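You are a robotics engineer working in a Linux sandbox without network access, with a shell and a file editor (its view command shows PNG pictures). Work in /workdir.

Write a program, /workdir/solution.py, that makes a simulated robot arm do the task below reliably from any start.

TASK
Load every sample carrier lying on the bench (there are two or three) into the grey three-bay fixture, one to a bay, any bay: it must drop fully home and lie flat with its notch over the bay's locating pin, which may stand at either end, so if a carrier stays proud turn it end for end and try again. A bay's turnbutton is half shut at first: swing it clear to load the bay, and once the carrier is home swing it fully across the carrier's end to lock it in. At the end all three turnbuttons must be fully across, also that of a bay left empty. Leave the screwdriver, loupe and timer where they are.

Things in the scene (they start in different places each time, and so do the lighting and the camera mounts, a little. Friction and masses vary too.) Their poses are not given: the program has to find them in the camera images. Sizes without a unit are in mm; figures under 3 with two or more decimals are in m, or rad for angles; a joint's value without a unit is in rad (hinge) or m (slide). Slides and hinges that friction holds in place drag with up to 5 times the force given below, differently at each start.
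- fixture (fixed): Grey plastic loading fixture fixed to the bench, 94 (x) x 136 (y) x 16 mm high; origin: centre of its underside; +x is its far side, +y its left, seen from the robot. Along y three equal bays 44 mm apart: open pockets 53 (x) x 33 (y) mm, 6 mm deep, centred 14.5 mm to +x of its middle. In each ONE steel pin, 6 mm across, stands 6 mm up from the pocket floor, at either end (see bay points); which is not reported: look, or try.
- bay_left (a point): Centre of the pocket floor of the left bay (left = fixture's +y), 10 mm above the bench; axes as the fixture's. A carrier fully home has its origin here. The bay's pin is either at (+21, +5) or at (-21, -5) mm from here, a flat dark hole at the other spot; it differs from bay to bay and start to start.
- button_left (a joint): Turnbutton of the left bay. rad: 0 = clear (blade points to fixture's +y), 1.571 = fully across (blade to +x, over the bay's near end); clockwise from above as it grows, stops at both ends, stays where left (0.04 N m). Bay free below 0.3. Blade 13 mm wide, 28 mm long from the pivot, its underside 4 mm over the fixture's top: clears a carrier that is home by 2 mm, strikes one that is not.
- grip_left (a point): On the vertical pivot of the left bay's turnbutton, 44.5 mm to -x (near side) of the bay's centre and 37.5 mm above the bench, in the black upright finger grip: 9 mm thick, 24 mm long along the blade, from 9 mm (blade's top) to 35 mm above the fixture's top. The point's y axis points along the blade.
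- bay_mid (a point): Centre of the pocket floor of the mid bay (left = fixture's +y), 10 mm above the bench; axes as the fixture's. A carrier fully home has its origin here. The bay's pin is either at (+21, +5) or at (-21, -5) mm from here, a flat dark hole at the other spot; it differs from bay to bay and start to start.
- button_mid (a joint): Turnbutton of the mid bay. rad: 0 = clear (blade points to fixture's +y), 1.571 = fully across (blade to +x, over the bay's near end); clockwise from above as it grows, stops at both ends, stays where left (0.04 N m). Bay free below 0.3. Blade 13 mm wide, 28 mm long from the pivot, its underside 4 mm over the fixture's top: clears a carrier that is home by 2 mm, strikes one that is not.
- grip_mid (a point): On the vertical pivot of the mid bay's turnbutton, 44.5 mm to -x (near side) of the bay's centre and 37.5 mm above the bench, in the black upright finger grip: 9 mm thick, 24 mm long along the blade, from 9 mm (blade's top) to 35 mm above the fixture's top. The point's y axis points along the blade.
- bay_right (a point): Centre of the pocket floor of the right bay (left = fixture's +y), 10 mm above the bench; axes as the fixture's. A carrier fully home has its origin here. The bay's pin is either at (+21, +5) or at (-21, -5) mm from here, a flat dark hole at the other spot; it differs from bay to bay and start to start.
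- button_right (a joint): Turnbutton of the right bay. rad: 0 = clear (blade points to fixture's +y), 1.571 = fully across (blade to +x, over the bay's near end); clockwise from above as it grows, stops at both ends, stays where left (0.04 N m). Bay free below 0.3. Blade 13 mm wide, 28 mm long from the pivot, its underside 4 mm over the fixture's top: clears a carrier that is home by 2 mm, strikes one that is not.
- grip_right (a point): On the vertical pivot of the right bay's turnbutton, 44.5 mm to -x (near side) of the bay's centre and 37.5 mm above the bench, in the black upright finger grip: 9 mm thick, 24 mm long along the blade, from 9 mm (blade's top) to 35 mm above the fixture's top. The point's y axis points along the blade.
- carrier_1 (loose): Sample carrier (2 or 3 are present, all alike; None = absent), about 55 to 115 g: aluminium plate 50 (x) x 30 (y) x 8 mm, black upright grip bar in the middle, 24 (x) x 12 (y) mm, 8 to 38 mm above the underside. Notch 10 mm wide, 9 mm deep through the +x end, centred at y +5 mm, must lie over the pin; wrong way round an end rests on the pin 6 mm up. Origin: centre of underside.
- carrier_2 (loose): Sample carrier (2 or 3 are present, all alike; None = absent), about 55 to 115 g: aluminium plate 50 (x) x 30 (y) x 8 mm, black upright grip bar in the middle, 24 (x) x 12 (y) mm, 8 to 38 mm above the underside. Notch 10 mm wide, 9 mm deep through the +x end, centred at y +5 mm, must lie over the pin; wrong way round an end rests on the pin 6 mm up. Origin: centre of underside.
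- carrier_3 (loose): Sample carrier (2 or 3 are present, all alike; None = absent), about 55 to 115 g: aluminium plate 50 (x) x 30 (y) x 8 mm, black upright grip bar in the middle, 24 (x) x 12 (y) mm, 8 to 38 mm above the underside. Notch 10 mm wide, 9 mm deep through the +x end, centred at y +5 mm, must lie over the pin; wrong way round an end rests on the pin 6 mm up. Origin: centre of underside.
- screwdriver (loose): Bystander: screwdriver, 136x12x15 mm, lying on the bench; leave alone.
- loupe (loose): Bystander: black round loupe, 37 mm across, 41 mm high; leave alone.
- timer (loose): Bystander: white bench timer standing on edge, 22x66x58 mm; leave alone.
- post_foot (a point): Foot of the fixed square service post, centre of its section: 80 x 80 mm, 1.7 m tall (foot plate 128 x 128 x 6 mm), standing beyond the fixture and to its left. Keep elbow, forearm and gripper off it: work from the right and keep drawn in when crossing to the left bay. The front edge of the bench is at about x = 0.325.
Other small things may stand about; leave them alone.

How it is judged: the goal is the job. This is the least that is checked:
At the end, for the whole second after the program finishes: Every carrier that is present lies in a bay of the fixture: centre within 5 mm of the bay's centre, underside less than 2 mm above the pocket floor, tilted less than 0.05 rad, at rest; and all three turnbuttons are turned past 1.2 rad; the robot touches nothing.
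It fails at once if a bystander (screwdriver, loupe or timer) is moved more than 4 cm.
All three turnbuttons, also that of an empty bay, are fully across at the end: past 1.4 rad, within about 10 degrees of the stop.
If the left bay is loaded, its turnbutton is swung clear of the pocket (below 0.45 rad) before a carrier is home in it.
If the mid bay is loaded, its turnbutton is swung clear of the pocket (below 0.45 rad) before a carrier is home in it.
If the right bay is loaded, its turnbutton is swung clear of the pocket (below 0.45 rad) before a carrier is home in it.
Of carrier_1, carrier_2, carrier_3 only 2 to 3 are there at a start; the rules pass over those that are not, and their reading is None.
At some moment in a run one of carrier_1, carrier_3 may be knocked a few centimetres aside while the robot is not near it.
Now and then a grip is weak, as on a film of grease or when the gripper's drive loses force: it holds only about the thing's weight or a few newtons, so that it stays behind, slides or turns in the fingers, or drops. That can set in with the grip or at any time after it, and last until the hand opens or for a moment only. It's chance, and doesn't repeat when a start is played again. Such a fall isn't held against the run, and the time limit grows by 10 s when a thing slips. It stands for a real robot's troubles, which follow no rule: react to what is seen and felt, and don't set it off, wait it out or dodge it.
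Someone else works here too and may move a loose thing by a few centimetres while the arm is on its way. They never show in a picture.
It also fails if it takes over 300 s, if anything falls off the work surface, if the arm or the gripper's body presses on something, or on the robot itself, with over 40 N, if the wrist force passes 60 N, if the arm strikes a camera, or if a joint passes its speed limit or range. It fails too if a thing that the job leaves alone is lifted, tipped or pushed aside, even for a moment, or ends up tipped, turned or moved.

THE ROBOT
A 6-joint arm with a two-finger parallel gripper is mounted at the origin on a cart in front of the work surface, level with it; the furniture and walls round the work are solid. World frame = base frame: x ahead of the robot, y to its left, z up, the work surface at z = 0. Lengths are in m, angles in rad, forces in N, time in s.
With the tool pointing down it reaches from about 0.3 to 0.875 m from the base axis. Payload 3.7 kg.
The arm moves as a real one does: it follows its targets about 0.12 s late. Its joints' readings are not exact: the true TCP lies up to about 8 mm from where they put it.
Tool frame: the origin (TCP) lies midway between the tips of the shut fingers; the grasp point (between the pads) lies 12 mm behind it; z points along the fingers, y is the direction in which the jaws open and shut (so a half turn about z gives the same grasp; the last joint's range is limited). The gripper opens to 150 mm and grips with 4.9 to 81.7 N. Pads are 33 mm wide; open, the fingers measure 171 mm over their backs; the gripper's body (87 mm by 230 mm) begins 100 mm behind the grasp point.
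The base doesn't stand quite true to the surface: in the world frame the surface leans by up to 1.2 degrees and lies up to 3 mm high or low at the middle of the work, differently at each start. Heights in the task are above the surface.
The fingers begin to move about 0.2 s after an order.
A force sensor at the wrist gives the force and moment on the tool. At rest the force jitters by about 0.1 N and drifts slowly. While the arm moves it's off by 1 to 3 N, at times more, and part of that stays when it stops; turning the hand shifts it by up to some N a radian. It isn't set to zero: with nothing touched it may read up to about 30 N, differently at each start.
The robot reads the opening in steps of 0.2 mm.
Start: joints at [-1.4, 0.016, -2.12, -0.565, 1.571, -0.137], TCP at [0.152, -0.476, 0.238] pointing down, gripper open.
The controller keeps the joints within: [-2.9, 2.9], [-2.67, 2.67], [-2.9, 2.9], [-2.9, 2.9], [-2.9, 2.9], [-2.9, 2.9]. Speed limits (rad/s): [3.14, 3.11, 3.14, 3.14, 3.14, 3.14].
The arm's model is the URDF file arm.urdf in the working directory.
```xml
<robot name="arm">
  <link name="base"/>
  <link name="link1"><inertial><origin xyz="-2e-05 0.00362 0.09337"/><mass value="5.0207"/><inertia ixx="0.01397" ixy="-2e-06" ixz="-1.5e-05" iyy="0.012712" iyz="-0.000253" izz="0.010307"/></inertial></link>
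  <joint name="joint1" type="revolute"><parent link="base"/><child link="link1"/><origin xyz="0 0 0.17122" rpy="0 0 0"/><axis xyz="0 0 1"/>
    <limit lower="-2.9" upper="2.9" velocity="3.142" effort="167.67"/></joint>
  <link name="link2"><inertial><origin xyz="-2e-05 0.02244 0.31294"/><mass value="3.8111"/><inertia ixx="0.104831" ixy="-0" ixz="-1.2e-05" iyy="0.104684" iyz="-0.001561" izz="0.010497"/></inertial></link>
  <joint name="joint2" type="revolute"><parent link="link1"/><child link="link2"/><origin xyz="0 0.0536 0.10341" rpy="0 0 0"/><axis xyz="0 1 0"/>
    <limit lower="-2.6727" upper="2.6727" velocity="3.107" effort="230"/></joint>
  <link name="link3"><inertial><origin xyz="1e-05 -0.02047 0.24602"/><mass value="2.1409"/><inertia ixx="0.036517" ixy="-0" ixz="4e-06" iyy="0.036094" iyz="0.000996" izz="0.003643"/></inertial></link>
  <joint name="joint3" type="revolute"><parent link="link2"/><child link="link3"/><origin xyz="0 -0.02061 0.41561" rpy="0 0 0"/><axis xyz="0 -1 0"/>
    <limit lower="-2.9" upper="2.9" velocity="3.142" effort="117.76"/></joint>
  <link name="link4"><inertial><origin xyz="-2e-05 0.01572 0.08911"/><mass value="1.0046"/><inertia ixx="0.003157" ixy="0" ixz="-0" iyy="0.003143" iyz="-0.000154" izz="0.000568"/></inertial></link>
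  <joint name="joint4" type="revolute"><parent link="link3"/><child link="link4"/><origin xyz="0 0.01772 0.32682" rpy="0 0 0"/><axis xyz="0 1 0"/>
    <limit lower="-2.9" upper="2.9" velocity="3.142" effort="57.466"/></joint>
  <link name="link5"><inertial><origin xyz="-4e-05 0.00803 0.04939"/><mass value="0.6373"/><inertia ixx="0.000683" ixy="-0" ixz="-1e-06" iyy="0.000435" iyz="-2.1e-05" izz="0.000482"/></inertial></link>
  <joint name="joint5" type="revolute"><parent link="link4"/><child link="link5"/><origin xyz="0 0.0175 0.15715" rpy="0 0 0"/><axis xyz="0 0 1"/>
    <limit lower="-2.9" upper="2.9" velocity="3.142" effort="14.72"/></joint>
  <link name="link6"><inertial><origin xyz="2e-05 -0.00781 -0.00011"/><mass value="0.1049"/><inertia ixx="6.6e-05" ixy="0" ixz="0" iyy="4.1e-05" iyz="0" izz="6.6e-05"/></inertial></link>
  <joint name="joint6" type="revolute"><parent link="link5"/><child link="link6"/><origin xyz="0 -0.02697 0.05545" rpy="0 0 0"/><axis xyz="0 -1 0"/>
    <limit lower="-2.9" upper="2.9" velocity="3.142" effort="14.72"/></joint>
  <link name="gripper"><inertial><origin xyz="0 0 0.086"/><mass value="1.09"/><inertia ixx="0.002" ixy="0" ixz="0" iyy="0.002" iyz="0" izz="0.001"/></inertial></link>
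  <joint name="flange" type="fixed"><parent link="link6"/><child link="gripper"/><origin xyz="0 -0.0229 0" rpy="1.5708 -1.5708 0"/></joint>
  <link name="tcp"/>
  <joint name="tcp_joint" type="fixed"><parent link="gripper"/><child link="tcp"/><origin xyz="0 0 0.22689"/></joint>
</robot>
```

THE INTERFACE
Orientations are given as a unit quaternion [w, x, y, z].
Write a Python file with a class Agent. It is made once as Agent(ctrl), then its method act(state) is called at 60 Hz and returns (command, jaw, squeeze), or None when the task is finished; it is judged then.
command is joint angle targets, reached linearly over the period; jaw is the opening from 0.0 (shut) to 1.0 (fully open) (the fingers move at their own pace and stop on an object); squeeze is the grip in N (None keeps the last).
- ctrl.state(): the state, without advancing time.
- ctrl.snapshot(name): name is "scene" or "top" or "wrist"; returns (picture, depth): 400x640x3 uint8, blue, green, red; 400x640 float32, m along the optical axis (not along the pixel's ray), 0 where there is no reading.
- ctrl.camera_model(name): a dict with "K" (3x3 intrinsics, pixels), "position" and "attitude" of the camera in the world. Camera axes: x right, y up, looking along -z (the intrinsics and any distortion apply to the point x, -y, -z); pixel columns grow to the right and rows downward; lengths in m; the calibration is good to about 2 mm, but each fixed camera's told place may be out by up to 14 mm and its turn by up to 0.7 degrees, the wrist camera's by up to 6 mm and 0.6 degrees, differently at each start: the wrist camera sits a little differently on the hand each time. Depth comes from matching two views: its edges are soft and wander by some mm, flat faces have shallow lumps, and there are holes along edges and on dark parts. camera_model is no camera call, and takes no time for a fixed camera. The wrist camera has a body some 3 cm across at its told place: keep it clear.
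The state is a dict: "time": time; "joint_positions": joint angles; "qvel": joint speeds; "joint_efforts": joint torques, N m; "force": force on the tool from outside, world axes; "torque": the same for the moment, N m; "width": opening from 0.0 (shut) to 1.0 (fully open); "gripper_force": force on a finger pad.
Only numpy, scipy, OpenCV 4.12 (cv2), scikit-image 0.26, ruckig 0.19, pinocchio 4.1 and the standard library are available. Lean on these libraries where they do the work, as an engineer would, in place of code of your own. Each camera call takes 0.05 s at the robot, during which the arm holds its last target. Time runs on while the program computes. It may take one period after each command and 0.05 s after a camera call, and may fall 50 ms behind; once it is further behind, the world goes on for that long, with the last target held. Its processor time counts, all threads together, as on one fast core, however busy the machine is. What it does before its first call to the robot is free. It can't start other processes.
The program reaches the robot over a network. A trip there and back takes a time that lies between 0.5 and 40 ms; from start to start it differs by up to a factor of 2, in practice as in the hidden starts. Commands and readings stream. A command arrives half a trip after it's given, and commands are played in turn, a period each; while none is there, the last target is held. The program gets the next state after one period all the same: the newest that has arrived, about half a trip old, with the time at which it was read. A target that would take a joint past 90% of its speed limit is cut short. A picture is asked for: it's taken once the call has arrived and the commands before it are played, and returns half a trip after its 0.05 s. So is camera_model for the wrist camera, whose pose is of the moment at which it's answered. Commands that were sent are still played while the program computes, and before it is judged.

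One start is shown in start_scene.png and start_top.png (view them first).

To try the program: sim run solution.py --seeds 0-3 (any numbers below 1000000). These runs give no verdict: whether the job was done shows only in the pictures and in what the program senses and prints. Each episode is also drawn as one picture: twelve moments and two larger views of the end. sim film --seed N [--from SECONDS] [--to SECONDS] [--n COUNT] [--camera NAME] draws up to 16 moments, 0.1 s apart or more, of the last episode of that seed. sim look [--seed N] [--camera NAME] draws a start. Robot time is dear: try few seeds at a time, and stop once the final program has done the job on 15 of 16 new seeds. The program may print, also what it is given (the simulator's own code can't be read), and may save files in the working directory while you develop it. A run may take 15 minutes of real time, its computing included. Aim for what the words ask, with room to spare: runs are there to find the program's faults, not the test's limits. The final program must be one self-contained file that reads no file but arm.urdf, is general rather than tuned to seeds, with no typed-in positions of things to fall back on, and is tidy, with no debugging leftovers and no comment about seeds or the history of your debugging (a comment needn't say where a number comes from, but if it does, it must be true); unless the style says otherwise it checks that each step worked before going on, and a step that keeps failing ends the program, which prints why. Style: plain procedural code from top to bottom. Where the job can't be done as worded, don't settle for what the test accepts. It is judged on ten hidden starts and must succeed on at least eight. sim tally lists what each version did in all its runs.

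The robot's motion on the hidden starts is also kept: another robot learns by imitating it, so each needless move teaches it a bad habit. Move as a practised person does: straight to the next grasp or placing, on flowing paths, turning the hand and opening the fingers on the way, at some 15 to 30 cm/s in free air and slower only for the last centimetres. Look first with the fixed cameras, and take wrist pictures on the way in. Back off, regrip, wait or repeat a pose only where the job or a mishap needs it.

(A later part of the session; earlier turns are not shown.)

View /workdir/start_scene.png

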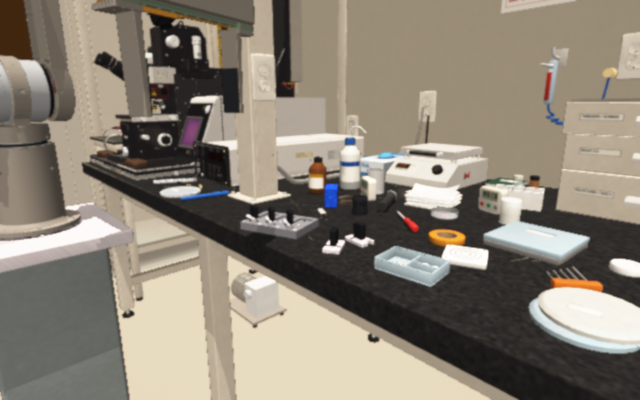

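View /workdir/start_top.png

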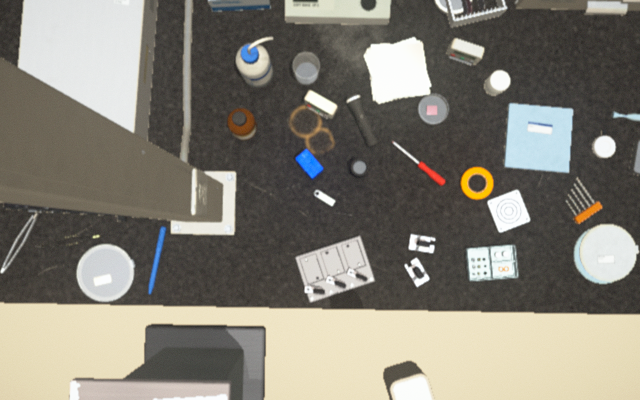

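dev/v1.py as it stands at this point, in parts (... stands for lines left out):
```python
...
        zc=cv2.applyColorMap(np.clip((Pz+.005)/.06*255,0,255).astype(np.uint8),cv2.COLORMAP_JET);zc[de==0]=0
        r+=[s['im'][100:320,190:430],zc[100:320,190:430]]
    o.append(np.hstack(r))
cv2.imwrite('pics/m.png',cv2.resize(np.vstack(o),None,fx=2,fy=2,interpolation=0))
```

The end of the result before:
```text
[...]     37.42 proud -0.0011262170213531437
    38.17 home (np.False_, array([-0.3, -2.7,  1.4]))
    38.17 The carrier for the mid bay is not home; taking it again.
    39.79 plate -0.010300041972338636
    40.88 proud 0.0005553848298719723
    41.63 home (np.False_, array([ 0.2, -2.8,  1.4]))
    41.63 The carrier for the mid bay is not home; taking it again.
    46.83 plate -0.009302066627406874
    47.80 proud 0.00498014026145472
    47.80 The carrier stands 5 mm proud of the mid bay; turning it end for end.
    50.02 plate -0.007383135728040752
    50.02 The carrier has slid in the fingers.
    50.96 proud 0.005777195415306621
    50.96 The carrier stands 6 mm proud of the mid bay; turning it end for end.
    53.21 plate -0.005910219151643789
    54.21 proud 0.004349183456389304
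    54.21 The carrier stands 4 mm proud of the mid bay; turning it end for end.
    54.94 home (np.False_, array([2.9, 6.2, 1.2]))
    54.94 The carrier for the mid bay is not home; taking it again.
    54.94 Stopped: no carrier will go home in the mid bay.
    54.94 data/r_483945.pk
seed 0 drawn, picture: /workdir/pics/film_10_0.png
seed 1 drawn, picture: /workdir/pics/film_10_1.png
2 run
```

```bash
cd /workdir; cat > dev/show.py <<'E'
import sys,pickle,cv2,numpy as np
sys.path.insert(0,'.');import solution as S
np.set_printoptions(precision=1,suppress=True,linewidth=170)
M,sh,log,F=pickle.load(open(sys.argv[1],'rb'));t0,t1=float(sys.argv[2]),float(sys.argv[3]);k=int(sys.argv[4]) if len(sys.argv)>4 else 0
f0=log[0][0]['force']
if k:
  for st,r,n in log[::k]:
    if t0<=st['time']<=t1:
        h=np.linalg.inv(F)@S.forward(st['joint_positions']);c=np.linalg.inv(F)@S.forward(r[0])
        print('%.2f'%st['time'],h[:3,3]*1e3,'%.2f'%S.yaw_of(h),'|',c[:3,3]*1e3,'%.2f'%S.yaw_of(c),'w%.1f/%.0f g%.1f'%(st['width']*150,r[1]*150,st['gripper_force']),(st['force']-f0)@F[:3,:3],'tz%.2f'%(st['torque'][2]-log[0][0]['torque'][2]),n[-2] if len(n)>1 else n)
o=[]
for s in sh:
    if s['name']=='wrist' and s['frame'] is not None and t0<=s['b']['time']<=t1:
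        cam=S.forward(s['a']['joint_positions']*.7+.3*s['b']['joint_positions'])@s['mount'];v=S.make_view(s['im'],s['de'],M['wrist']['K'],cam)
        z=S.cloud(v,s['frame'],1)[...,2];zc=cv2.applyColorMap(np.clip(np.nan_to_num(z+.005)/.08*255,0,255).astype(np.uint8),cv2.COLORMAP_JET);zc[np.isnan(z)]=0
        sl=np.s_[130:330,200:440];a=cv2.resize(np.hstack([s['im'][sl],zc[sl]]),None,fx=2,fy=2,interpolation=2);cv2.putText(a,'%.2f'%s['b']['time'],(5,20),0,.7,(0,255,255),2);o.append(a)
if o:
    o=o[:10];o+=[o[0]*0]*(len(o)%2);cv2.imwrite('pics/m.png',np.vstack([np.hstack(o[i:i+2]) for i in range(0,len(o),2)]))
E
python dev/show.py data/r_472004.pk 0 22 5
```

View /workdir/pics/m.png

```text
0.00 [-253.4  -28.7  238.3] -1.53 | [-253.4  -28.7  238.3] -1.53 w150.1/22 g0.0 [0. 0. 0.] tz0.00 travel
0.48 [-253.4  -28.7  238.4] -1.53 | [-252.1  -28.3  236.8] -1.53 w150.1/22 g0.0 [-0.  -0.1 -0.1] tz-0.00 travel
0.57 [-253.3  -28.9  238.5] -1.53 | [-245.4  -26.3  229.6] -1.56 w150.1/22 g0.0 [-0.3  0.1 -0.3] tz0.01 travel
0.65 [-251.   -29.2  237.3] -1.54 | [-231.7  -22.1  215.6] -1.61 w148.7/22 g0.0 [-1.   0.5  1.4] tz0.01 travel
0.73 [-243.   -27.4  229.7] -1.57 | [-212.4  -16.2  197.6] -1.68 w137.8/22 g0.0 [-2.3 -0.7  1.1] tz0.02 travel
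0.82 [-228.6  -23.   215.2] -1.63 | [-191.5   -9.7  179.2] -1.76 w123.6/22 g0.0 [-2.6  0.2  1.4] tz0.01 travel
0.90 [-209.4  -16.6  196.8] -1.70 | [-170.7   -3.3  160.8] -1.84 w109.1/22 g0.0 [-1.2 -0.8 -0.4] tz0.01 travel
0.98 [-188.6   -9.9  178. ] -1.78 | [-149.8    3.2  144.3] -1.92 w94.3/22 g0.0 [-1.  -0.7 -1.4] tz0.00 travel
1.07 [-167.6   -3.2  159.7] -1.86 | [-128.9    9.8  133.7] -2.00 w79.6/22 g0.0 [ 0.5  1.5 -0.4] tz0.00 travel
1.15 [-146.8    4.2  143.7] -1.94 | [-108.1   16.6  129.8] -2.08 w64.8/22 g0.0 [ 1.1 -0.5 -1. ] tz0.01 travel
1.23 [-126.1   11.7  133.3] -2.02 | [-87.3  23.4 129.5] -2.16 w50.1/22 g0.0 [ 0.6  0.1 -1.5] tz0.00 travel
1.32 [-105.3   18.3  129.6] -2.10 | [-66.5  30.2 129.4] -2.25 w35.3/22 g0.0 [-0.8 -0.4 -1.3] tz0.01 travel
1.40 [-84.4  25.  129.2] -2.18 | [-47.   36.6 129.4] -2.32 w24.6/22 g0.0 [ 1.   1.1 -0.8] tz0.01 travel
1.48 [-63.8  31.2 129.8] -2.26 | [-32.9  41.2 129.3] -2.37 w22.5/22 g0.0 [ 1.6 -0.3  0.5] tz0.01 travel
1.57 [-45.4  36.6 130.4] -2.32 | [-25.8  43.5 129.3] -2.40 w22.1/22 g0.0 [ 1.  -0.3  0.1] tz0.01 travel
1.82 [-25.2  43.5 130.1] -2.40 | [-24.7  44.2 128.8] -2.41 w21.9/22 g0.0 [ 1.1 -0.9 -0.4] tz0.01 travel
1.90 [-25.3  43.6 129.8] -2.40 | [-26.6  45.1 124.3] -2.40 w21.9/22 g0.0 [ 1.  -1.1 -0. ] tz0.00 come_down
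1.98 [-25.4  43.8 128.5] -2.41 | [-28.8  45.9 113.8] -2.40 w21.9/22 g0.0 [ 1.2 -0.9  0.4] tz0.01 come_down
2.07 [-26.4  43.9 123.4] -2.40 | [-30.9  46.6 101.3] -2.40 w21.9/22 g0.0 [ 1.  -1.4  0.7] tz0.01 come_down
2.15 [-28.6  45.  112.6] -2.40 | [-31.3  46.8  88.8] -2.39 w21.9/22 g0.0 [ 0.4 -0.2 -0.1] tz0.01 come_down
2.23 [-30.6  46.1  99.7] -2.40 | [-31.3  46.5  76.3] -2.39 w21.9/22 g0.0 [ 0.5 -0.4  0.3] tz0.00 come_down
2.32 [-31.3  46.5  86.7] -2.40 | [-31.3  46.3  63.8] -2.39 w21.9/22 g0.0 [0.7 0.1 1.1] tz0.00 come_down
2.40 [-31.3  46.4  74. ] -2.40 | [-31.2  46.   51.3] -2.39 w21.9/22 g0.0 [ 0.8 -1.  -0.7] tz0.00 come_down
2.48 [-31.3  46.2  61.4] -2.39 | [-31.2  45.7  39.8] -2.39 w21.9/22 g0.0 [ 0.4 -1.1 -0.4] tz-0.00 come_down
2.57 [-31.4  46.1  48.9] -2.39 | [-31.1  45.6  33.5] -2.39 w21.9/22 g0.0 [ 0.9 -1.2  0.2] tz0.01 come_down
2.65 [-31.6  46.7  37.9] -2.39 | [-31.1  45.6  32.4] -2.39 w21.9/0 g0.0 [ 1.1 -1.1 -0.8] tz-0.00 wait
2.73 [-31.9  47.2  31.9] -2.39 | [-31.1  45.6  32.4] -2.39 w21.9/0 g0.0 [ 1.  -0.7 -1.8] tz0.00 wait
2.82 [-31.5  46.5  31.4] -2.39 | [-31.1  45.6  32.4] -2.39 w21.7/0 g0.0 [ 0.9 -0.9 -0.2] tz-0.00 wait
2.90 [-31.2  45.8  32. ] -2.39 | [-31.1  45.6  32.4] -2.39 w12.3/0 g0.0 [ 0.9 -1.2 -0. ] tz0.01 close_fingers
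2.98 [-31.8  46.   32. ] -2.39 | [-31.1  45.6  32.4] -2.39 w8.9/0 g30.0 [-0.7 -1.8 -4.1] tz-0.10 close_fingers
3.07 [-31.8  46.   32. ] -2.39 | [-31.1  45.6  32.4] -2.39 w8.9/0 g30.0 [-0.8 -1.7 -4.6] tz-0.09 swing_button
3.15 [-31.7  46.   32. ] -2.39 | [-31.1  45.6  32.4] -2.36 w8.9/0 g30.0 [-1.1 -1.8 -4.9] tz-0.13 swing_button
3.23 [-31.7  46.   32. ] -2.38 | [-31.1  45.6  32.4] -2.28 w8.9/0 g30.0 [-1.9 -1.3 -4.6] tz-0.14 swing_button
3.32 [-31.8  46.1  32. ] -2.33 | [-31.1  45.6  32.4] -2.15 w8.9/0 g30.0 [-3.5  0.1 -2.6] tz-0.14 swing_button
3.40 [-31.9  46.1  32. ] -2.24 | [-31.1  45.6  32.4] -1.99 w8.9/0 g30.0 [-6.3  3.5  1.9] tz-0.15 swing_button
3.48 [-32.   46.2  32. ] -2.11 | [-31.1  45.6  32.4] -1.83 w8.9/0 g30.0 [-6.5  5.9  1.9] tz-0.15 swing_button
3.57 [-32.2  46.3  32. ] -1.96 | [-31.1  45.6  32.4] -1.70 w8.9/0 g30.0 [-8.3  5.6  4.1] tz-0.14 swing_button
3.65 [-32.4  46.3  31.9] -1.81 | [-31.1  45.6  32.4] -1.62 w8.9/0 g30.0 [-9.8  7.9  4.8] tz-0.14 swing_button
3.73 [-32.6  46.4  31.9] -1.70 | [-31.1  45.6  32.4] -1.58 w8.9/0 g30.0 [-10.1   8.4   6.1] tz-0.14 swing_button
3.82 [-32.7  46.4  31.9] -1.62 | [-31.1  45.6  32.4] -1.57 w8.9/0 g30.0 [-9.9  8.3  6.4] tz-0.15 swing_button
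3.90 [-32.7  46.3  32. ] -1.59 | [-31.1  45.6  32.4] -1.57 w8.9/0 g30.0 [-10.7   8.5   6.2] tz-0.15 wait
3.98 [-32.7  46.4  31.9] -1.58 | [-31.1  45.6  32.4] -1.57 w8.9/22 g30.0 [-11.    9.    6.7] tz-0.15 open_fingers
4.07 [-32.8  46.4  31.9] -1.58 | [-31.1  45.6  32.4] -1.57 w8.9/22 g30.0 [-10.9   9.1   6.8] tz-0.14 open_fingers
4.15 [-32.8  46.4  31.9] -1.58 | [-31.1  45.6  32.4] -1.57 w8.9/22 g30.0 [-10.9   9.2   6.6] tz-0.15 open_fingers
4.23 [-31.5  46.2  32.3] -1.57 | [-31.1  45.6  32.5] -1.57 w13.8/22 g0.0 [0.5 0.  0. ] tz-0.00 travel
4.32 [-31.   45.4  32.8] -1.57 | [-31.2  45.6  34.8] -1.57 w20.6/22 g0.0 [ 0.2  0.  -0.3] tz-0.00 travel
4.40 [-31.   45.1  33.4] -1.57 | [-31.2  45.8  42.9] -1.57 w21.7/22 g0.0 [-0.3  0.1 -0.5] tz-0.00 travel
4.48 [-31.5  46.2  36.1] -1.57 | [-31.2  46.   53.7] -1.57 w21.9/22 g0.0 [ 0.   0.5 -1.5] tz0.00 travel
4.57 [-31.6  46.5  44.1] -1.57 | [-30.7  44.9  61.9] -1.58 w21.9/22 g0.0 [ 0.5  0.3 -1.2] tz0.00 travel
4.65 [-31.1  45.4  55. ] -1.58 | [-30.6  39.9  64.5] -1.63 w21.9/22 g0.0 [ 0.3  0.2 -0.1] tz0.00 travel
4.73 [-30.   42.5  63.4] -1.60 | [-30.9  33.4  64.7] -1.72 w21.9/22 g0.0 [0.4 0.1 1.4] tz0.01 travel
4.82 [-29.5  37.5  66.6] -1.65 | [-31.2  27.   64.9] -1.84 w21.9/22 g0.0 [ 0.2  0.  -0.5] tz0.02 travel
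4.90 [-29.7  31.4  67.3] -1.75 | [-31.5  20.5  65. ] -1.99 w21.9/22 g0.0 [ 0.5 -0.8  0.5] tz0.02 travel
4.98 [-30.1  25.2  67.3] -1.87 | [-31.8  14.1  65.1] -2.11 w21.9/22 g0.0 [ 1.4 -0.7  0.7] tz0.01 come_down
5.07 [-30.5  18.9  67.2] -2.00 | [-32.1   7.6  62.9] -2.19 w21.9/22 g0.0 [ 0.6 -1.1 -1.4] tz0.01 come_down
5.15 [-30.7  12.2  67. ] -2.11 | [-31.8   3.   54.9] -2.23 w21.9/22 g0.0 [-1.4 -0.5 -0.8] tz0.00 come_down
5.23 [-30.7   5.8  63.9] -2.18 | [-31.3   1.8  43.9] -2.23 w21.9/22 g0.0 [ 0.7 -1.7  0.6] tz0.01 come_down
5.32 [-30.3   1.6  56.1] -2.22 | [-31.3   1.7  35.3] -2.23 w21.9/22 g0.0 [ 1.1 -1.5 -0.5] tz0.00 come_down
5.40 [-30.2   0.6  45.4] -2.23 | [-31.3   1.6  32.5] -2.23 w21.9/0 g0.0 [ 0.4 -0.4 -1.3] tz0.00 wait
5.48 [-30.5   1.4  36.8] -2.23 | [-31.3   1.6  32.4] -2.23 w21.9/0 g0.0 [ 0.4 -1.1 -0.9] tz0.00 wait
5.57 [-30.9   1.9  33.3] -2.23 | [-31.3   1.6  32.4] -2.23 w21.9/0 g0.0 [ 0.4 -0.7 -0.5] tz0.00 wait
5.65 [-30.8   1.3  33.4] -2.23 | [-31.3   1.6  32.4] -2.23 w17.2/0 g0.0 [ 0.5 -0.7  0.3] tz0.00 close_fingers
5.73 [-32.2   1.8  33.1] -2.23 | [-31.3   1.6  32.4] -2.23 w8.9/0 g30.0 [-7.3 16.8 31.7] tz-0.21 close_fingers
5.82 [-32.2   1.9  33.2] -2.23 | [-31.3   1.6  32.4] -2.23 w8.9/0 g30.0 [-6.3 12.3 15.7] tz-0.19 swing_button
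5.90 [-32.2   1.9  33.2] -2.23 | [-31.3   1.6  32.4] -2.21 w8.9/0 g30.0 [-6.5 12.3 15.7] tz-0.19 swing_button
5.98 [-32.2   1.9  33.2] -2.23 | [-31.3   1.6  32.4] -2.15 w8.9/0 g30.0 [-6.5 12.7 16.2] tz-0.22 swing_button
6.07 [-32.2   1.9  33.2] -2.20 | [-31.3   1.6  32.4] -2.04 w8.9/0 g30.0 [-7.7 14.3 17.3] tz-0.22 swing_button
6.15 [-32.3   1.9  33.2] -2.12 | [-31.3   1.6  32.4] -1.91 w8.9/0 g30.0 [-9.7 16.  20.5] tz-0.23 swing_button
6.23 [-32.4   2.   33.2] -2.01 | [-31.3   1.6  32.4] -1.77 w8.9/0 g30.0 [-11.9  18.2  24.5] tz-0.23 swing_button
6.32 [-32.6   2.   33.1] -1.88 | [-31.3   1.6  32.4] -1.66 w8.9/0 g30.0 [-13.   18.9  25.4] tz-0.23 swing_button
6.40 [-32.8   2.1  33.1] -1.76 | [-31.3   1.6  32.4] -1.60 w8.9/0 g30.0 [-13.2  20.3  25.1] tz-0.24 swing_button
6.48 [-32.9   2.1  33.1] -1.66 | [-31.3   1.6  32.4] -1.58 w8.9/0 g30.0 [-14.2  20.3  25.8] tz-0.23 swing_button
6.57 [-33.    2.1  33.1] -1.61 | [-31.3   1.6  32.4] -1.57 w8.9/0 g30.0 [-14.6  20.5  25.9] tz-0.23 wait
6.65 [-33.    2.1  33.1] -1.59 | [-31.3   1.6  32.4] -1.57 w8.9/0 g30.0 [-13.8  20.8  26.1] tz-0.23 wait
6.73 [-33.    2.1  33.1] -1.58 | [-31.3   1.6  32.4] -1.57 w8.9/22 g30.0 [-14.   21.   26.2] tz-0.23 open_fingers
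6.82 [-33.    2.1  33.1] -1.58 | [-31.3   1.6  32.4] -1.57 w8.9/22 g30.0 [-14.   21.1  26.1] tz-0.25 open_fingers
6.90 [-33.1   2.1  33.1] -1.58 | [-31.3   1.6  32.4] -1.57 w9.1/22 g4.8 [-12.3   7.8   6.5] tz-0.09 open_fingers
6.98 [-31.7   1.7  33.4] -1.58 | [-31.3   1.6  32.9] -1.57 w17.8/22 g0.0 [-0.3  0.1  0.1] tz-0.01 travel
7.07 [-31.5   1.3  33.6] -1.58 | [-31.3   1.7  37.4] -1.57 w21.4/22 g0.0 [-0.2  0.2 -0.2] tz-0.01 travel
7.15 [-31.7   1.6  33.9] -1.58 | [-31.4   1.9  47.2] -1.57 w21.9/22 g0.0 [ 0.1  0.2 -0.3] tz-0.00 travel
7.23 [-32.1   2.9  38. ] -1.58 | [-31.3   1.9  57.6] -1.58 w21.9/22 g0.0 [ 0.2  1.  -1.6] tz-0.00 travel
7.32 [-31.9   2.6  47.8] -1.58 | [-30.6  -0.8  63.6] -1.59 w21.9/22 g0.0 [ 0.4  0.5 -0.2] tz0.00 travel
7.40 [-31.2   0.8  58.3] -1.58 | [-30.8  -7.9  64.7] -1.66 w21.9/22 g0.0 [-0.3  0.9  1.5] tz0.00 travel
7.48 [-30.2  -3.4  64.6] -1.61 | [-31.3 -16.2  64.9] -1.76 w21.9/22 g0.0 [0.4 1.1 0.7] tz0.01 travel
7.57 [-30.  -10.2  66.6] -1.68 | [-31.8 -24.5  65. ] -1.87 w21.9/22 g0.0 [ 0.6  0.6 -0.6] tz0.01 travel
7.65 [-30.5 -18.1  67. ] -1.78 | [-32.3 -32.7  64.3] -1.97 w21.9/22 g0.0 [-0.7 -0.2 -0.3] tz0.01 come_down
7.73 [-31.1 -26.3  66.8] -1.88 | [-32.3 -39.5  58.7] -2.02 w21.9/22 g0.0 [0.1 1.  0.2] tz0.01 come_down
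7.82 [-31.3 -34.8  65.4] -1.96 | [-31.6 -42.   48.3] -2.03 w21.9/22 g0.0 [ 0.9 -0.5  1.2] tz-0.00 come_down
7.90 [-31.1 -40.7  59.3] -2.01 | [-31.5 -42.3  38.1] -2.03 w21.9/22 g0.0 [ 0.8 -0.2  1.5] tz0.00 come_down
7.98 [-30.8 -42.8  49. ] -2.03 | [-31.5 -42.4  33. ] -2.03 w21.9/0 g0.0 [-0.4 -0.8  0. ] tz0.01 wait
8.07 [-30.9 -42.7  39.1] -2.03 | [-31.5 -42.4  32.4] -2.03 w21.9/0 g0.0 [ 0.4  0.3 -0.8] tz0.01 wait
8.15 [-31.2 -41.8  33.5] -2.03 | [-31.5 -42.4  32.4] -2.03 w21.9/0 g0.0 [-0.  -0.5 -0.9] tz0.00 wait
8.23 [-31.2 -42.1  32.7] -2.03 | [-31.5 -42.4  32.4] -2.03 w20.8/0 g0.0 [ 0.4 -0.4  0.1] tz0.01 close_fingers
8.32 [-32.3 -42.5  32.8] -2.03 | [-31.5 -42.4  32.4] -2.03 w9.8/0 g11.2 [-15.4  16.5  14. ] tz-0.23 close_fingers
8.40 [-32.9 -42.2  32.8] -2.04 | [-31.5 -42.4  32.4] -2.03 w8.9/0 g30.0 [-7.2 10.2 11.6] tz-0.13 swing_button
8.48 [-32.9 -42.2  32.8] -2.04 | [-31.5 -42.4  32.4] -2.03 w8.9/0 g30.0 [-7.3 10.5 11.6] tz-0.13 swing_button
8.57 [-32.9 -42.2  32.8] -2.03 | [-31.5 -42.4  32.4] -1.98 w8.9/0 g30.0 [-7.2 10.5 11.5] tz-0.22 swing_button
8.65 [-32.9 -42.2  32.8] -2.01 | [-31.5 -42.4  32.4] -1.90 w8.9/0 g30.0 [-8.1 10.3 11.6] tz-0.21 swing_button
8.73 [-33.  -42.2  32.7] -1.96 | [-31.5 -42.4  32.4] -1.78 w8.9/0 g30.0 [-8. 12. 14.] tz-0.22 swing_button
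8.82 [-33.1 -42.2  32.7] -1.87 | [-31.5 -42.4  32.4] -1.68 w8.9/0 g30.0 [-9.8 14.2 15.2] tz-0.22 swing_button
8.90 [-33.2 -42.1  32.7] -1.77 | [-31.5 -42.4  32.4] -1.61 w8.9/0 g30.0 [-11.   14.4  17.2] tz-0.22 swing_button
8.98 [-33.3 -42.1  32.7] -1.67 | [-31.5 -42.4  32.4] -1.58 w8.9/0 g30.0 [-11.6  14.7  17.9] tz-0.22 swing_button
9.07 [-33.3 -42.1  32.7] -1.61 | [-31.5 -42.4  32.4] -1.57 w8.9/0 g30.0 [-12.2  15.   17.7] tz-0.21 swing_button
9.15 [-33.4 -42.1  32.7] -1.59 | [-31.5 -42.4  32.4] -1.57 w8.9/0 g30.0 [-11.5  15.3  17.6] tz-0.22 wait
9.23 [-33.4 -42.1  32.7] -1.58 | [-31.5 -42.4  32.4] -1.57 w8.9/22 g30.0 [-11.8  15.4  17.6] tz-0.22 open_fingers
9.32 [-33.4 -42.1  32.7] -1.58 | [-31.5 -42.4  32.4] -1.57 w8.9/22 g30.0 [-11.7  15.4  17.7] tz-0.21 open_fingers
9.40 [-33.4 -42.1  32.7] -1.58 | [-31.5 -42.4  32.4] -1.57 w8.9/22 g30.0 [-11.6  15.4  17.8] tz-0.23 open_fingers
9.48 [-32.2 -42.1  32.9] -1.58 | [-31.5 -42.4  32.6] -1.57 w16.1/26 g0.0 [0.7 0.2 0.1] tz-0.00 travel
9.57 [-32.  -42.5  33.1] -1.58 | [-31.5 -42.3  36. ] -1.57 w21.0/26 g0.0 [ 0.2 -0.1 -0.1] tz-0.00 travel
9.65 [-32.  -42.6  33.5] -1.58 | [-31.5 -42.1  45.6] -1.57 w21.7/26 g0.0 [ 0.2 -0.7 -0.3] tz-0.00 travel
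9.73 [-32.4 -41.4  36.7] -1.58 | [-31.6 -41.9  58.6] -1.57 w24.6/26 g0.0 [ 0.1 -0.1 -1.6] tz-0.00 travel
9.82 [-32.5 -41.1  46.5] -1.58 | [-31.2 -42.9  69.9] -1.58 w25.7/26 g0.0 [ 0.3  0.1 -1.2] tz0.01 travel
9.90 [-32.  -42.1  59.8] -1.58 | [-31.7 -48.6  75.1] -1.63 w25.9/26 g0.0 [-0.7  1.1 -0.2] tz0.01 travel
9.98 [-31.1 -45.1  71. ] -1.60 | [-33.3 -58.5  75.9] -1.72 w26.1/26 g0.0 [-0.7  1.8  0.3] tz0.01 travel
10.07 [-31.1 -51.7  76.7] -1.65 | [-35.2 -69.3  76.2] -1.85 w26.1/26 g0.0 [ 0.7  1.4 -0.8] tz0.01 travel
10.15 [-32.5 -61.2  78.6] -1.75 | [-37.  -80.   76.4] -2.02 w26.1/26 g0.0 [ 0.7  1.5 -0.7] tz0.02 travel
10.23 [-34.3 -71.5  78.6] -1.89 | [-38.8 -90.7  76.6] -2.18 w26.1/26 g0.0 [-0.9  1.7  0.2] tz0.02 travel
10.32 [-36.3 -82.1  78.4] -2.04 | [ -40.6 -101.4   76.8] -2.34 w26.1/26 g0.0 [ 0.2 -1.2 -0.2] tz0.00 travel
10.40 [-38.1 -92.7  78.5] -2.21 | [ -42.4 -112.1   77. ] -2.48 w26.1/26 g0.0 [0.3 0.3 0.5] tz0.01 travel
10.48 [ -39.9 -103.4   78.7] -2.36 | [ -44.  -121.9   77.2] -2.56 w26.1/26 g0.0 [ 1.4 -1.3  0.3] tz0.00 travel
10.64 [ -42.9 -121.8   79.3] -2.55 | [ -44.5 -127.3   77.2] -2.60 w26.1/26 g0.0 [ 0.9 -3.8  0.1] tz-0.01 come_down
10.72 [ -43.5 -125.6   79.2] -2.58 | [ -45.1 -128.6   73.8] -2.60 w26.1/26 g0.0 [ 1.  -1.6  0.4] tz0.00 come_down
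10.81 [ -43.9 -127.8   78.2] -2.60 | [ -45.6 -129.4   64.3] -2.59 w26.1/26 g0.0 [ 0.5 -1.9  1.1] tz-0.00 come_down
10.89 [ -44.4 -129.4   73.7] -2.59 | [ -45.9 -129.9   52. ] -2.58 w26.1/26 g0.0 [ 1.2 -1.7  1. ] tz-0.01 come_down
10.97 [ -44.8 -130.8   64. ] -2.59 | [ -45.8 -130.2   39.5] -2.58 w26.1/26 g0.0 [ 0.9 -2.   0.9] tz-0.00 come_down
11.06 [ -45.3 -130.5   50.8] -2.59 | [ -45.8 -130.5   27.4] -2.58 w26.1/26 g0.0 [ 1.4 -1.   0.3] tz0.00 come_down
11.14 [ -45.5 -130.2   37.6] -2.58 | [ -45.8 -130.6   19.5] -2.58 w26.1/26 g0.0 [-0.1 -0.9  0.1] tz0.00 come_down
11.22 [ -45.6 -129.9   25.8] -2.58 | [ -45.8 -130.7   17.4] -2.58 w26.1/0 g0.0 [ 0.9 -0.9 -0.7] tz-0.00 wait
11.31 [ -45.8 -129.4   18.4] -2.58 | [ -45.8 -130.7   17.4] -2.58 w26.1/0 g0.0 [ 0.6 -1.5 -0.9] tz0.00 wait
11.39 [ -45.8 -129.8   16.7] -2.58 | [ -45.8 -130.7   17.4] -2.58 w26.1/0 g0.0 [ 0.7 -1.2 -0.4] tz-0.00 wait
11.47 [ -45.7 -130.4   17.2] -2.58 | [ -45.8 -130.7   17.4] -2.58 w18.9/0 g0.0 [ 0.9 -1.3 -0.4] tz0.00 close_fingers
11.56 [ -45.7 -130.5   17.2] -2.58 | [ -45.8 -130.7   17.4] -2.58 w11.9/0 g30.0 [ 0.9 -1.2 -1.1] tz0.00 close_fingers
11.72 [ -45.8 -130.6   17.2] -2.58 | [ -45.8 -130.7   17.9] -2.58 w11.9/0 g30.0 [ 0.8 -1.1 -1.2] tz0.01 travel
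11.80 [ -45.8 -130.6   17.3] -2.58 | [ -45.8 -130.6   22.4] -2.58 w11.9/0 g30.0 [ 0.9 -1.  -1.4] tz-0.00 travel
11.88 [ -45.8 -130.6   18.7] -2.58 | [ -45.8 -130.3   33.7] -2.58 w11.9/0 g30.0 [ 0.8 -1.8 -2. ] tz0.00 travel
11.97 [ -46.2 -129.2   23.5] -2.58 | [ -45.9 -130.    49.8] -2.58 w11.9/0 g30.0 [ 0.9 -1.5 -3.1] tz-0.00 travel
12.05 [ -46.3 -128.6   35.1] -2.58 | [ -45.8 -129.5   65.7] -2.58 w11.9/0 g30.0 [ 0.9 -0.8 -3.1] tz-0.01 travel
12.13 [ -46.1 -129.2   51.7] -2.58 | [ -44.6 -126.9   76.5] -2.56 w11.9/0 g30.0 [ 1.1 -1.5 -1.7] tz-0.00 travel
12.22 [ -45.9 -129.7   67.9] -2.58 | [ -42.1 -119.4   80.4] -2.50 w11.9/0 g30.0 [ 0.5 -2.4  0.5] tz-0.00 travel
12.30 [ -44.6 -127.7   79.1] -2.55 | [ -38.8 -109.5   80.5] -2.39 w11.9/0 g30.0 [ 0.4 -1.8 -0.1] tz0.00 travel
12.38 [ -42.1 -120.2   82.9] -2.48 | [-35.5 -99.4  80.3] -2.24 w11.9/0 g30.0 [ 0.3 -1.  -1.2] tz-0.01 travel
12.47 [ -39.3 -109.3   82.2] -2.36 | [-32.3 -89.3  80.1] -2.08 w11.9/0 g30.0 [ 0.3  0.8 -0.6] tz0.01 travel
12.55 [-36.2 -98.6  81.3] -2.21 | [-29.  -79.2  79.9] -1.91 w11.9/0 g30.0 [ 0.7  0.7 -0.3] tz0.01 travel
12.63 [-32.9 -88.4  80.9] -2.05 | [-25.7 -69.1  79.7] -1.74 w11.9/0 g30.0 [-0.1  0.4 -0.3] tz0.00 travel
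12.72 [-29.6 -78.3  80.7] -1.88 | [-22.4 -59.   79.5] -1.58 w11.9/0 g30.0 [-0.7 -1.  -1.4] tz0.01 travel
12.80 [-26.3 -68.2  80.5] -1.72 | [-19.1 -48.9  79.3] -1.41 w11.9/0 g30.0 [-0.5  0.5 -1.1] tz0.00 travel
12.88 [-23.  -58.2  80.2] -1.55 | [-15.8 -38.8  79.1] -1.24 w11.9/0 g30.0 [-0.9  0.8 -0.9] tz0.00 travel
12.97 [-19.6 -48.1  80.1] -1.39 | [-12.6 -28.7  78.9] -1.08 w11.9/0 g30.0 [ 0.5 -0.3  0.2] tz-0.01 travel
13.05 [-16.3 -38.   79.8] -1.22 | [ -9.3 -18.6  78.7] -0.91 w11.9/0 g30.0 [-0.6 -0.6 -0.7] tz-0.02 travel
13.13 [-13.  -27.9  79.6] -1.05 | [-6.  -8.5 78.5] -0.74 w11.9/0 g30.0 [-0.9 -0.1 -0.5] tz-0.03 travel
13.22 [ -9.7 -17.8  79.4] -0.89 | [-2.7  1.6 78.3] -0.58 w11.9/0 g30.0 [-1.5 -0.  -0.3] tz-0.03 travel
13.30 [-6.4 -7.7 79.2] -0.72 | [ 0.6 11.7 78.1] -0.41 w11.9/0 g30.0 [-0.1 -0.2 -1.8] tz-0.05 travel
13.38 [-3.1  2.4 79. ] -0.55 | [ 3.9 21.8 77.9] -0.25 w11.9/0 g30.0 [-1.3 -0.3 -1.7] tz-0.05 travel
13.47 [ 0.2 12.4 78.8] -0.39 | [ 7.1 31.9 77.7] -0.12 w11.9/0 g30.0 [-2.7  0.4 -0.1] tz-0.06 travel
13.55 [ 3.5 22.5 78.6] -0.24 | [10.1 40.7 77.5] -0.04 w11.9/0 g30.0 [-2.2  0.6 -1.1] tz-0.07 travel
13.63 [ 6.8 32.4 78.4] -0.12 | [11.8 45.  77.4] -0.01 w11.9/0 g30.0 [-2.8  0.1 -1.9] tz-0.08 lower_until_touch
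13.79 [10.6 43.5 78.1] -0.02 | [12.2 45.6 75.9] -0.00 w11.9/0 g30.0 [-2.6 -0.5 -0.7] tz-0.08 lower_until_touch
13.88 [11.5 44.1 78.3] -0.01 | [12.4 45.5 68.8] -0.00 w11.9/0 g30.0 [-2.4 -0.1 -0.7] tz-0.08 lower_until_touch
13.96 [12.5 43.4 76.7] -0.01 | [12.5 45.2 57.4] -0.00 w11.9/0 g30.0 [-3.3 -0.3  0.9] tz-0.08 lower_until_touch
14.04 [12.9 43.1 69.1] -0.00 | [12.6 45.  46.7] -0.00 w11.9/0 g30.0 [-2.1 -0.  -0.1] tz-0.08 lower_until_touch
14.12 [12.6 43.7 57.3] -0.00 | [12.6 44.9 41.1] -0.00 w11.9/0 g30.0 [-2.  -0.2 -1. ] tz-0.10 lower_until_touch
14.21 [12.  44.7 46.5] -0.00 | [12.6 44.8 38.5] -0.00 w11.9/0 g30.0 [-1.8 -0.5 -1.8] tz-0.09 lower_until_touch
14.29 [11.8 45.1 40.4] -0.00 | [12.6 44.8 36. ] -0.00 w11.9/0 g30.0 [-2.2 -0.3 -1.6] tz-0.09 lower_until_touch
14.38 [12.2 44.5 38.2] -0.00 | [12.6 44.7 33.5] -0.00 w11.9/0 g30.0 [-2.2 -1.  -0.9] tz-0.09 lower_until_touch
14.46 [12.7 44.  36.4] -0.00 | [12.6 44.7 31. ] -0.00 w11.9/0 g30.0 [-2.2 -0.9 -1. ] tz-0.09 lower_until_touch
14.54 [12.8 44.  34. ] -0.00 | [12.6 44.6 28.5] -0.00 w11.9/0 g30.0 [-2.3 -0.7 -1. ] tz-0.09 lower_until_touch
14.62 [12.7 44.2 31.2] -0.00 | [12.6 44.6 26.6] -0.00 w11.9/0 g30.0 [-2.7 -0.9 -1.1] tz-0.09 lower_until_touch
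14.71 [12.7 44.4 28.5] -0.00 | [12.6 44.6 26.5] -0.00 w11.9/0 g30.0 [-2.3 -0.5 -1.2] tz-0.09 lower_until_touch
14.79 [12.5 44.7 26.7] -0.00 | [12.6 44.6 26.5] -0.00 w11.9/26 g30.0 [-3.5  0.3  4.2] tz-0.08 open_fingers
14.88 [12.6 44.5 26.6] -0.00 | [12.6 44.6 26.7] -0.00 w11.9/26 g8.0 [-2.5 -0.7 -0.5] tz-0.09 open_fingers
14.96 [12.6 44.6 26.6] -0.00 | [12.6 44.6 26.7] -0.00 w11.9/26 g7.3 [-2.4 -0.5 -0.3] tz-0.10 open_fingers
15.04 [12.6 44.5 26.6] -0.00 | [12.6 44.6 26.7] -0.00 w13.2/26 g0.0 [-2.2 -0.7  0.1] tz-0.10 open_fingers
15.12 [12.6 44.6 26.6] -0.00 | [12.6 44.6 27.6] -0.00 w22.7/26 g0.0 [-2.2 -0.6  0.1] tz-0.09 rise_and_look
15.21 [12.7 44.5 26.7] -0.00 | [12.6 44.7 33.4] -0.00 w25.3/26 g0.0 [-2.3 -0.7 -0.2] tz-0.09 rise_and_look
15.29 [12.2 45.4 27.9] -0.00 | [12.6 45.  45.6] -0.00 w25.9/26 g0.0 [-2.1 -0.5 -1.2] tz-0.09 rise_and_look
15.38 [11.6 46.7 34. ] -0.00 | [12.5 45.3 60.1] -0.00 w25.9/26 g0.0 [-2.  -1.3 -1. ] tz-0.10 rise_and_look
15.46 [11.8 46.6 46.4] -0.00 | [12.5 45.5 71.7] -0.00 w26.1/26 g0.0 [-1.7  0.2 -0. ] tz-0.09 rise_and_look
15.54 [12.3 45.7 61.1] -0.00 | [12.5 45.7 76.9] -0.00 w26.1/26 g0.0 [-2.8 -1.1  0.3] tz-0.09 travel
15.70 [13.2 44.4 77.4] -0.00 | [12.4 45.7 77.5] -0.01 w26.1/26 g0.0 [-1.8 -0.6  1.1] tz-0.09 travel
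15.78 [12.6 45.6 77.3] -0.00 | [12.4 45.7 77.5] -0.05 w26.1/26 g0.0 [-1.8 -0.3 -0.2] tz-0.08 travel
15.87 [12.2 46.3 76.7] -0.02 | [12.4 45.8 77.5] -0.14 w26.1/26 g0.0 [-1.9 -0.1 -0.4] tz-0.07 travel
15.95 [12.2 46.4 76.6] -0.08 | [12.4 45.8 77.5] -0.28 w26.1/26 g0.0 [-1.9 -0.2 -0.2] tz-0.08 travel
16.03 [12.2 46.4 76.6] -0.18 | [12.4 45.8 77.5] -0.44 w26.1/26 g0.0 [-1.3 -0.7  0.2] tz-0.07 travel
16.12 [12.2 46.4 76.6] -0.31 | [12.4 45.8 77.5] -0.61 w26.1/26 g0.0 [-1.2 -0.4  0.5] tz-0.07 travel
16.20 [12.2 46.4 76.6] -0.47 | [12.4 45.9 77.5] -0.77 w26.1/26 g0.0 [-2.  -0.6 -0.8] tz-0.06 travel
16.28 [12.2 46.4 76.6] -0.64 | [12.4 45.9 77.5] -0.94 w26.1/26 g0.0 [-1.5 -0.6 -0.3] tz-0.05 travel
16.37 [12.2 46.4 76.6] -0.80 | [12.4 45.9 77.5] -1.11 w26.1/26 g0.0 [-1.5 -1.2 -0.2] tz-0.04 travel
16.45 [12.2 46.4 76.6] -0.97 | [12.4 46.  77.5] -1.27 w26.1/26 g0.0 [-2.2 -0.2  0.1] tz-0.03 travel
16.53 [12.2 46.4 76.6] -1.13 | [12.4 46.  77.5] -1.44 w26.1/26 g0.0 [-0.8  1.2  0.5] tz-0.02 travel
16.62 [12.2 46.4 76.6] -1.30 | [12.4 46.  77.5] -1.61 w26.1/26 g0.0 [-0.8 -0.2 -0.8] tz-0.01 travel
16.70 [12.2 46.4 76.6] -1.47 | [12.4 46.  77.5] -1.77 w26.1/26 g0.0 [-0.6  1.1 -0.2] tz0.00 travel
16.78 [12.2 46.4 76.6] -1.63 | [12.3 46.1 77.5] -1.94 w26.1/26 g0.0 [-0.2  0.4  0.1] tz0.00 travel
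16.87 [12.2 46.4 76.6] -1.80 | [12.3 46.1 77.5] -2.11 w26.1/26 g0.0 [ 0.8 -0.8  0.2] tz0.01 travel
16.95 [12.2 46.4 76.6] -1.97 | [12.3 46.1 77.5] -2.27 w26.1/26 g0.0 [ 0.3 -1.1 -0.3] tz0.01 travel
17.03 [12.2 46.4 76.6] -2.13 | [12.3 46.2 77.5] -2.44 w26.1/26 g0.0 [ 0.2 -0.7  1.3] tz0.01 travel
17.12 [12.2 46.4 76.6] -2.30 | [12.3 46.2 77.5] -2.61 w26.1/26 g0.0 [ 1.  -0.2  1.2] tz0.01 travel
17.20 [12.2 46.4 76.6] -2.47 | [12.3 46.2 77.5] -2.77 w26.1/26 g0.0 [ 1.  -1.8 -0.5] tz0.00 travel
17.28 [12.2 46.4 76.6] -2.63 | [12.3 46.2 77.5] -2.93 w26.1/26 g0.0 [ 0.6 -1.   0. ] tz0.00 travel
17.37 [12.2 46.4 76.6] -2.80 | [12.3 46.3 77.5] -3.05 w26.1/26 g0.0 [ 0.9 -1.9 -0.6] tz-0.01 travel
17.45 [12.2 46.4 76.6] -2.94 | [12.3 46.3 77.5] -3.12 w26.1/26 g0.0 [ 0.3 -2.  -1. ] tz-0.03 travel
17.62 [12.2 46.4 76.6] -3.09 | [12.3 46.  76.6] -3.14 w26.1/26 g0.0 [ 0.9 -1.6 -0.5] tz-0.03 come_down
17.70 [12.2 46.4 76.6] -3.12 | [12.3 45.3 70.8] 3.14 w26.1/26 g0.0 [ 0.1 -1.7  0. ] tz-0.03 come_down
17.78 [12.7 45.4 75.7] -3.14 | [12.3 44.6 59.6] 3.13 w26.1/26 g0.0 [ 0.4 -1.8  1. ] tz-0.03 come_down
17.87 [13.3 44.1 69.9] 3.14 | [12.4 43.9 47.1] 3.12 w26.1/26 g0.0 [ 1.2 -1.6  0.9] tz-0.03 come_down
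17.95 [13.3 43.9 58.5] 3.13 | [12.4 43.7 35.4] 3.12 w26.1/26 g0.0 [ 0.8 -0.6  1.3] tz-0.02 come_down
18.03 [13.1 44.1 45.5] 3.12 | [12.4 43.6 28.6] 3.12 w26.1/26 g0.0 [ 0. -2. -0.] tz-0.02 come_down
18.12 [12.7 44.8 33.8] 3.12 | [12.4 43.5 27.3] 3.12 w26.1/0 g0.0 [ 0.8 -1.9 -1.2] tz-0.03 wait
18.20 [12.3 45.5 27.2] 3.12 | [12.4 43.5 27.3] 3.12 w26.1/0 g0.0 [-0.  -2.6 -1.7] tz-0.03 wait
18.28 [12.5 44.7 26.3] 3.12 | [12.4 43.5 27.3] 3.12 w25.7/0 g0.0 [ 0.9 -2.4 -0.4] tz-0.02 wait
18.37 [12.7 44.  26.9] 3.12 | [12.4 43.5 27.3] 3.12 w16.4/0 g0.0 [ 0.5 -2.5  0.1] tz-0.03 close_fingers
18.45 [12.6 43.8 27.1] 3.12 | [12.4 43.5 27.3] 3.12 w11.9/0 g30.0 [ 0.5 -2.4 -0.9] tz-0.03 close_fingers
18.61 [12.5 43.5 27.4] 3.12 | [12.4 43.5 28.2] 3.12 w11.9/0 g30.0 [ 0.6 -2.3 -0.9] tz-0.02 travel
18.69 [12.6 43.4 27.6] 3.12 | [12.4 43.7 34. ] 3.12 w11.9/0 g30.0 [ 0.5 -2.1 -1.5] tz-0.03 travel
18.77 [12.2 44.  29.2] 3.12 | [12.4 43.9 46.1] 3.12 w11.9/0 g30.0 [ 0.9 -2.3 -1.5] tz-0.03 travel
18.86 [11.5 45.5 35. ] 3.12 | [12.3 44.2 60.5] 3.12 w11.9/0 g30.0 [ 1.  -1.1 -2.8] tz-0.03 travel
18.94 [11.6 45.5 47.2] 3.12 | [12.3 44.5 71.9] 3.13 w11.9/0 g30.0 [ 1.1 -1.5 -1.8] tz-0.03 travel
19.02 [12.1 44.6 61.9] 3.12 | [12.3 44.7 76.9] -3.10 w11.9/0 g30.0 [ 0.2 -2.4 -0.7] tz-0.03 travel
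19.11 [12.7 43.6 73.5] -3.13 | [12.3 44.7 77.5] -3.00 w11.9/0 g30.0 [ 0.  -2.3  0.2] tz-0.03 travel
19.19 [12.9 43.4 78.7] -3.07 | [12.3 44.8 77.5] -2.85 w11.9/0 g30.0 [-0.1 -1.6  0.3] tz-0.03 travel
19.27 [12.5 44.1 79.1] -2.96 | [12.3 44.8 77.5] -2.69 w11.9/0 g30.0 [-0.2 -1.6 -1.4] tz-0.02 travel
19.36 [12.3 44.5 78.7] -2.82 | [12.3 44.9 77.5] -2.52 w11.9/0 g30.0 [ 0.3 -2.3 -2.7] tz-0.01 travel
19.44 [12.3 44.6 78.7] -2.66 | [12.3 44.9 77.5] -2.35 w11.9/0 g30.0 [ 0.7 -0.9 -1.7] tz-0.00 travel
19.52 [12.3 44.6 78.7] -2.49 | [12.3 45.  77.5] -2.19 w11.9/0 g30.0 [ 0.5 -1.6 -1.2] tz0.01 travel
19.61 [12.3 44.6 78.7] -2.33 | [12.3 45.  77.5] -2.02 w11.9/0 g30.0 [ 1.4 -0.2 -2.1] tz0.01 travel
19.69 [12.3 44.6 78.7] -2.16 | [12.3 45.1 77.5] -1.85 w11.9/0 g30.0 [ 0.3 -0.9 -2.1] tz0.01 travel
19.77 [12.3 44.6 78.7] -2.00 | [12.3 45.1 77.5] -1.69 w11.9/0 g30.0 [ 0.7 -0.4 -1.1] tz0.01 travel
19.86 [12.3 44.6 78.7] -1.83 | [12.3 45.1 77.5] -1.52 w11.9/0 g30.0 [-0.5 -0.8 -2.1] tz0.01 travel
19.94 [12.3 44.6 78.7] -1.66 | [12.3 45.2 77.5] -1.35 w11.9/0 g30.0 [-0.5 -0.5 -1.4] tz0.01 travel
20.02 [12.3 44.6 78.7] -1.50 | [12.3 45.2 77.5] -1.19 w11.9/0 g30.0 [-0.2 -0.3 -1.3] tz-0.00 travel
20.11 [12.3 44.6 78.7] -1.33 | [12.3 45.3 77.5] -1.02 w11.9/0 g30.0 [ 0.2 -1.2 -1.2] tz-0.01 travel
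20.19 [12.3 44.6 78.7] -1.16 | [12.3 45.3 77.5] -0.85 w11.9/0 g30.0 [-0.7  0.2 -0.4] tz-0.02 travel
20.27 [12.3 44.6 78.7] -1.00 | [12.3 45.4 77.5] -0.69 w11.9/0 g30.0 [-0.6 -0.8 -1.3] tz-0.03 travel
20.36 [12.3 44.6 78.7] -0.83 | [12.3 45.4 77.5] -0.52 w11.9/0 g30.0 [-2.2 -0.1 -1.7] tz-0.04 travel
20.44 [12.3 44.6 78.7] -0.66 | [12.3 45.5 77.5] -0.35 w11.9/0 g30.0 [-1.3  0.9 -0.5] tz-0.04 travel
20.52 [12.2 44.6 78.6] -0.50 | [12.3 45.5 77.5] -0.20 w11.9/0 g30.0 [-2.4 -1.  -0.9] tz-0.06 travel
20.61 [12.2 44.7 78.6] -0.33 | [12.3 45.5 77.5] -0.09 w11.9/0 g30.0 [-0.9 -0.3 -1.8] tz-0.07 travel
20.69 [12.2 44.8 78.5] -0.19 | [12.3 45.6 77.5] -0.02 w11.9/0 g30.0 [-1.1 -0.4 -1.9] tz-0.07 travel
20.85 [12.1 44.9 78.5] -0.04 | [12.3 45.6 77.5] -0.00 w11.9/0 g30.0 [-2.1 -0.9 -0.6] tz-0.07 lower_until_touch
20.93 [12.1 44.9 78.4] -0.02 | [12.6 45.6 75.1] -0.00 w11.9/0 g30.0 [-2.5 -0.7 -1.6] tz-0.08 lower_until_touch
21.02 [12.1 44.8 78.2] -0.01 | [12.6 45.4 66.8] -0.00 w11.9/0 g30.0 [-2.4 -0.2 -0.7] tz-0.08 lower_until_touch
21.10 [12.8 43.9 75.5] -0.00 | [12.6 45.2 55.1] -0.00 w11.9/0 g30.0 [-1.6 -0.6  0.4] tz-0.08 lower_until_touch
21.18 [13.  43.7 66.8] -0.00 | [12.7 45.  45.1] -0.00 w11.9/0 g30.0 [-2.  -0.9 -0. ] tz-0.09 lower_until_touch
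21.27 [12.6 44.4 54.7] -0.00 | [12.7 44.9 40.4] -0.00 w11.9/0 g30.0 [-1.4 -0.6 -1. ] tz-0.09 lower_until_touch
21.35 [12.  45.4 44.6] -0.00 | [12.7 44.8 37.9] -0.00 w11.9/0 g30.0 [-2.2 -0.7 -1.5] tz-0.09 lower_until_touch
21.43 [11.9 45.5 39.6] -0.00 | [12.7 44.8 35.4] -0.00 w11.9/0 g30.0 [-2.1 -0.1 -1.7] tz-0.10 lower_until_touch
21.52 [12.5 44.7 37.7] -0.00 | [12.7 44.7 32.9] -0.00 w11.9/0 g30.0 [-2.3 -0.4 -1.2] tz-0.09 lower_until_touch
21.60 [12.9 44.2 35.9] -0.00 | [12.7 44.7 30.4] -0.00 w11.9/0 g30.0 [-1.8 -0.5 -1. ] tz-0.09 lower_until_touch
21.68 [12.9 44.1 33.4] -0.00 | [12.7 44.6 27.9] -0.00 w11.9/0 g30.0 [-1.9 -0.1 -1.1] tz-0.09 lower_until_touch
21.77 [13.3 42.4 32.5] -0.00 | [12.7 44.6 26.6] -0.00 w11.9/0 g30.0 [-9.8 10.7 31.5] tz0.21 travel
21.85 [13.4 40.  32.5] 0.00 | [12.7 44.7 30.7] -0.00 w11.9/0 g30.1 [-13.3   7.4  41.7] tz0.07 travel
21.93 [13.8 39.9 32.6] 0.00 | [12.7 44.9 41.4] -0.00 w11.9/0 g30.0 [-3.1 -3.1 19.1] tz-0.10 travel
```

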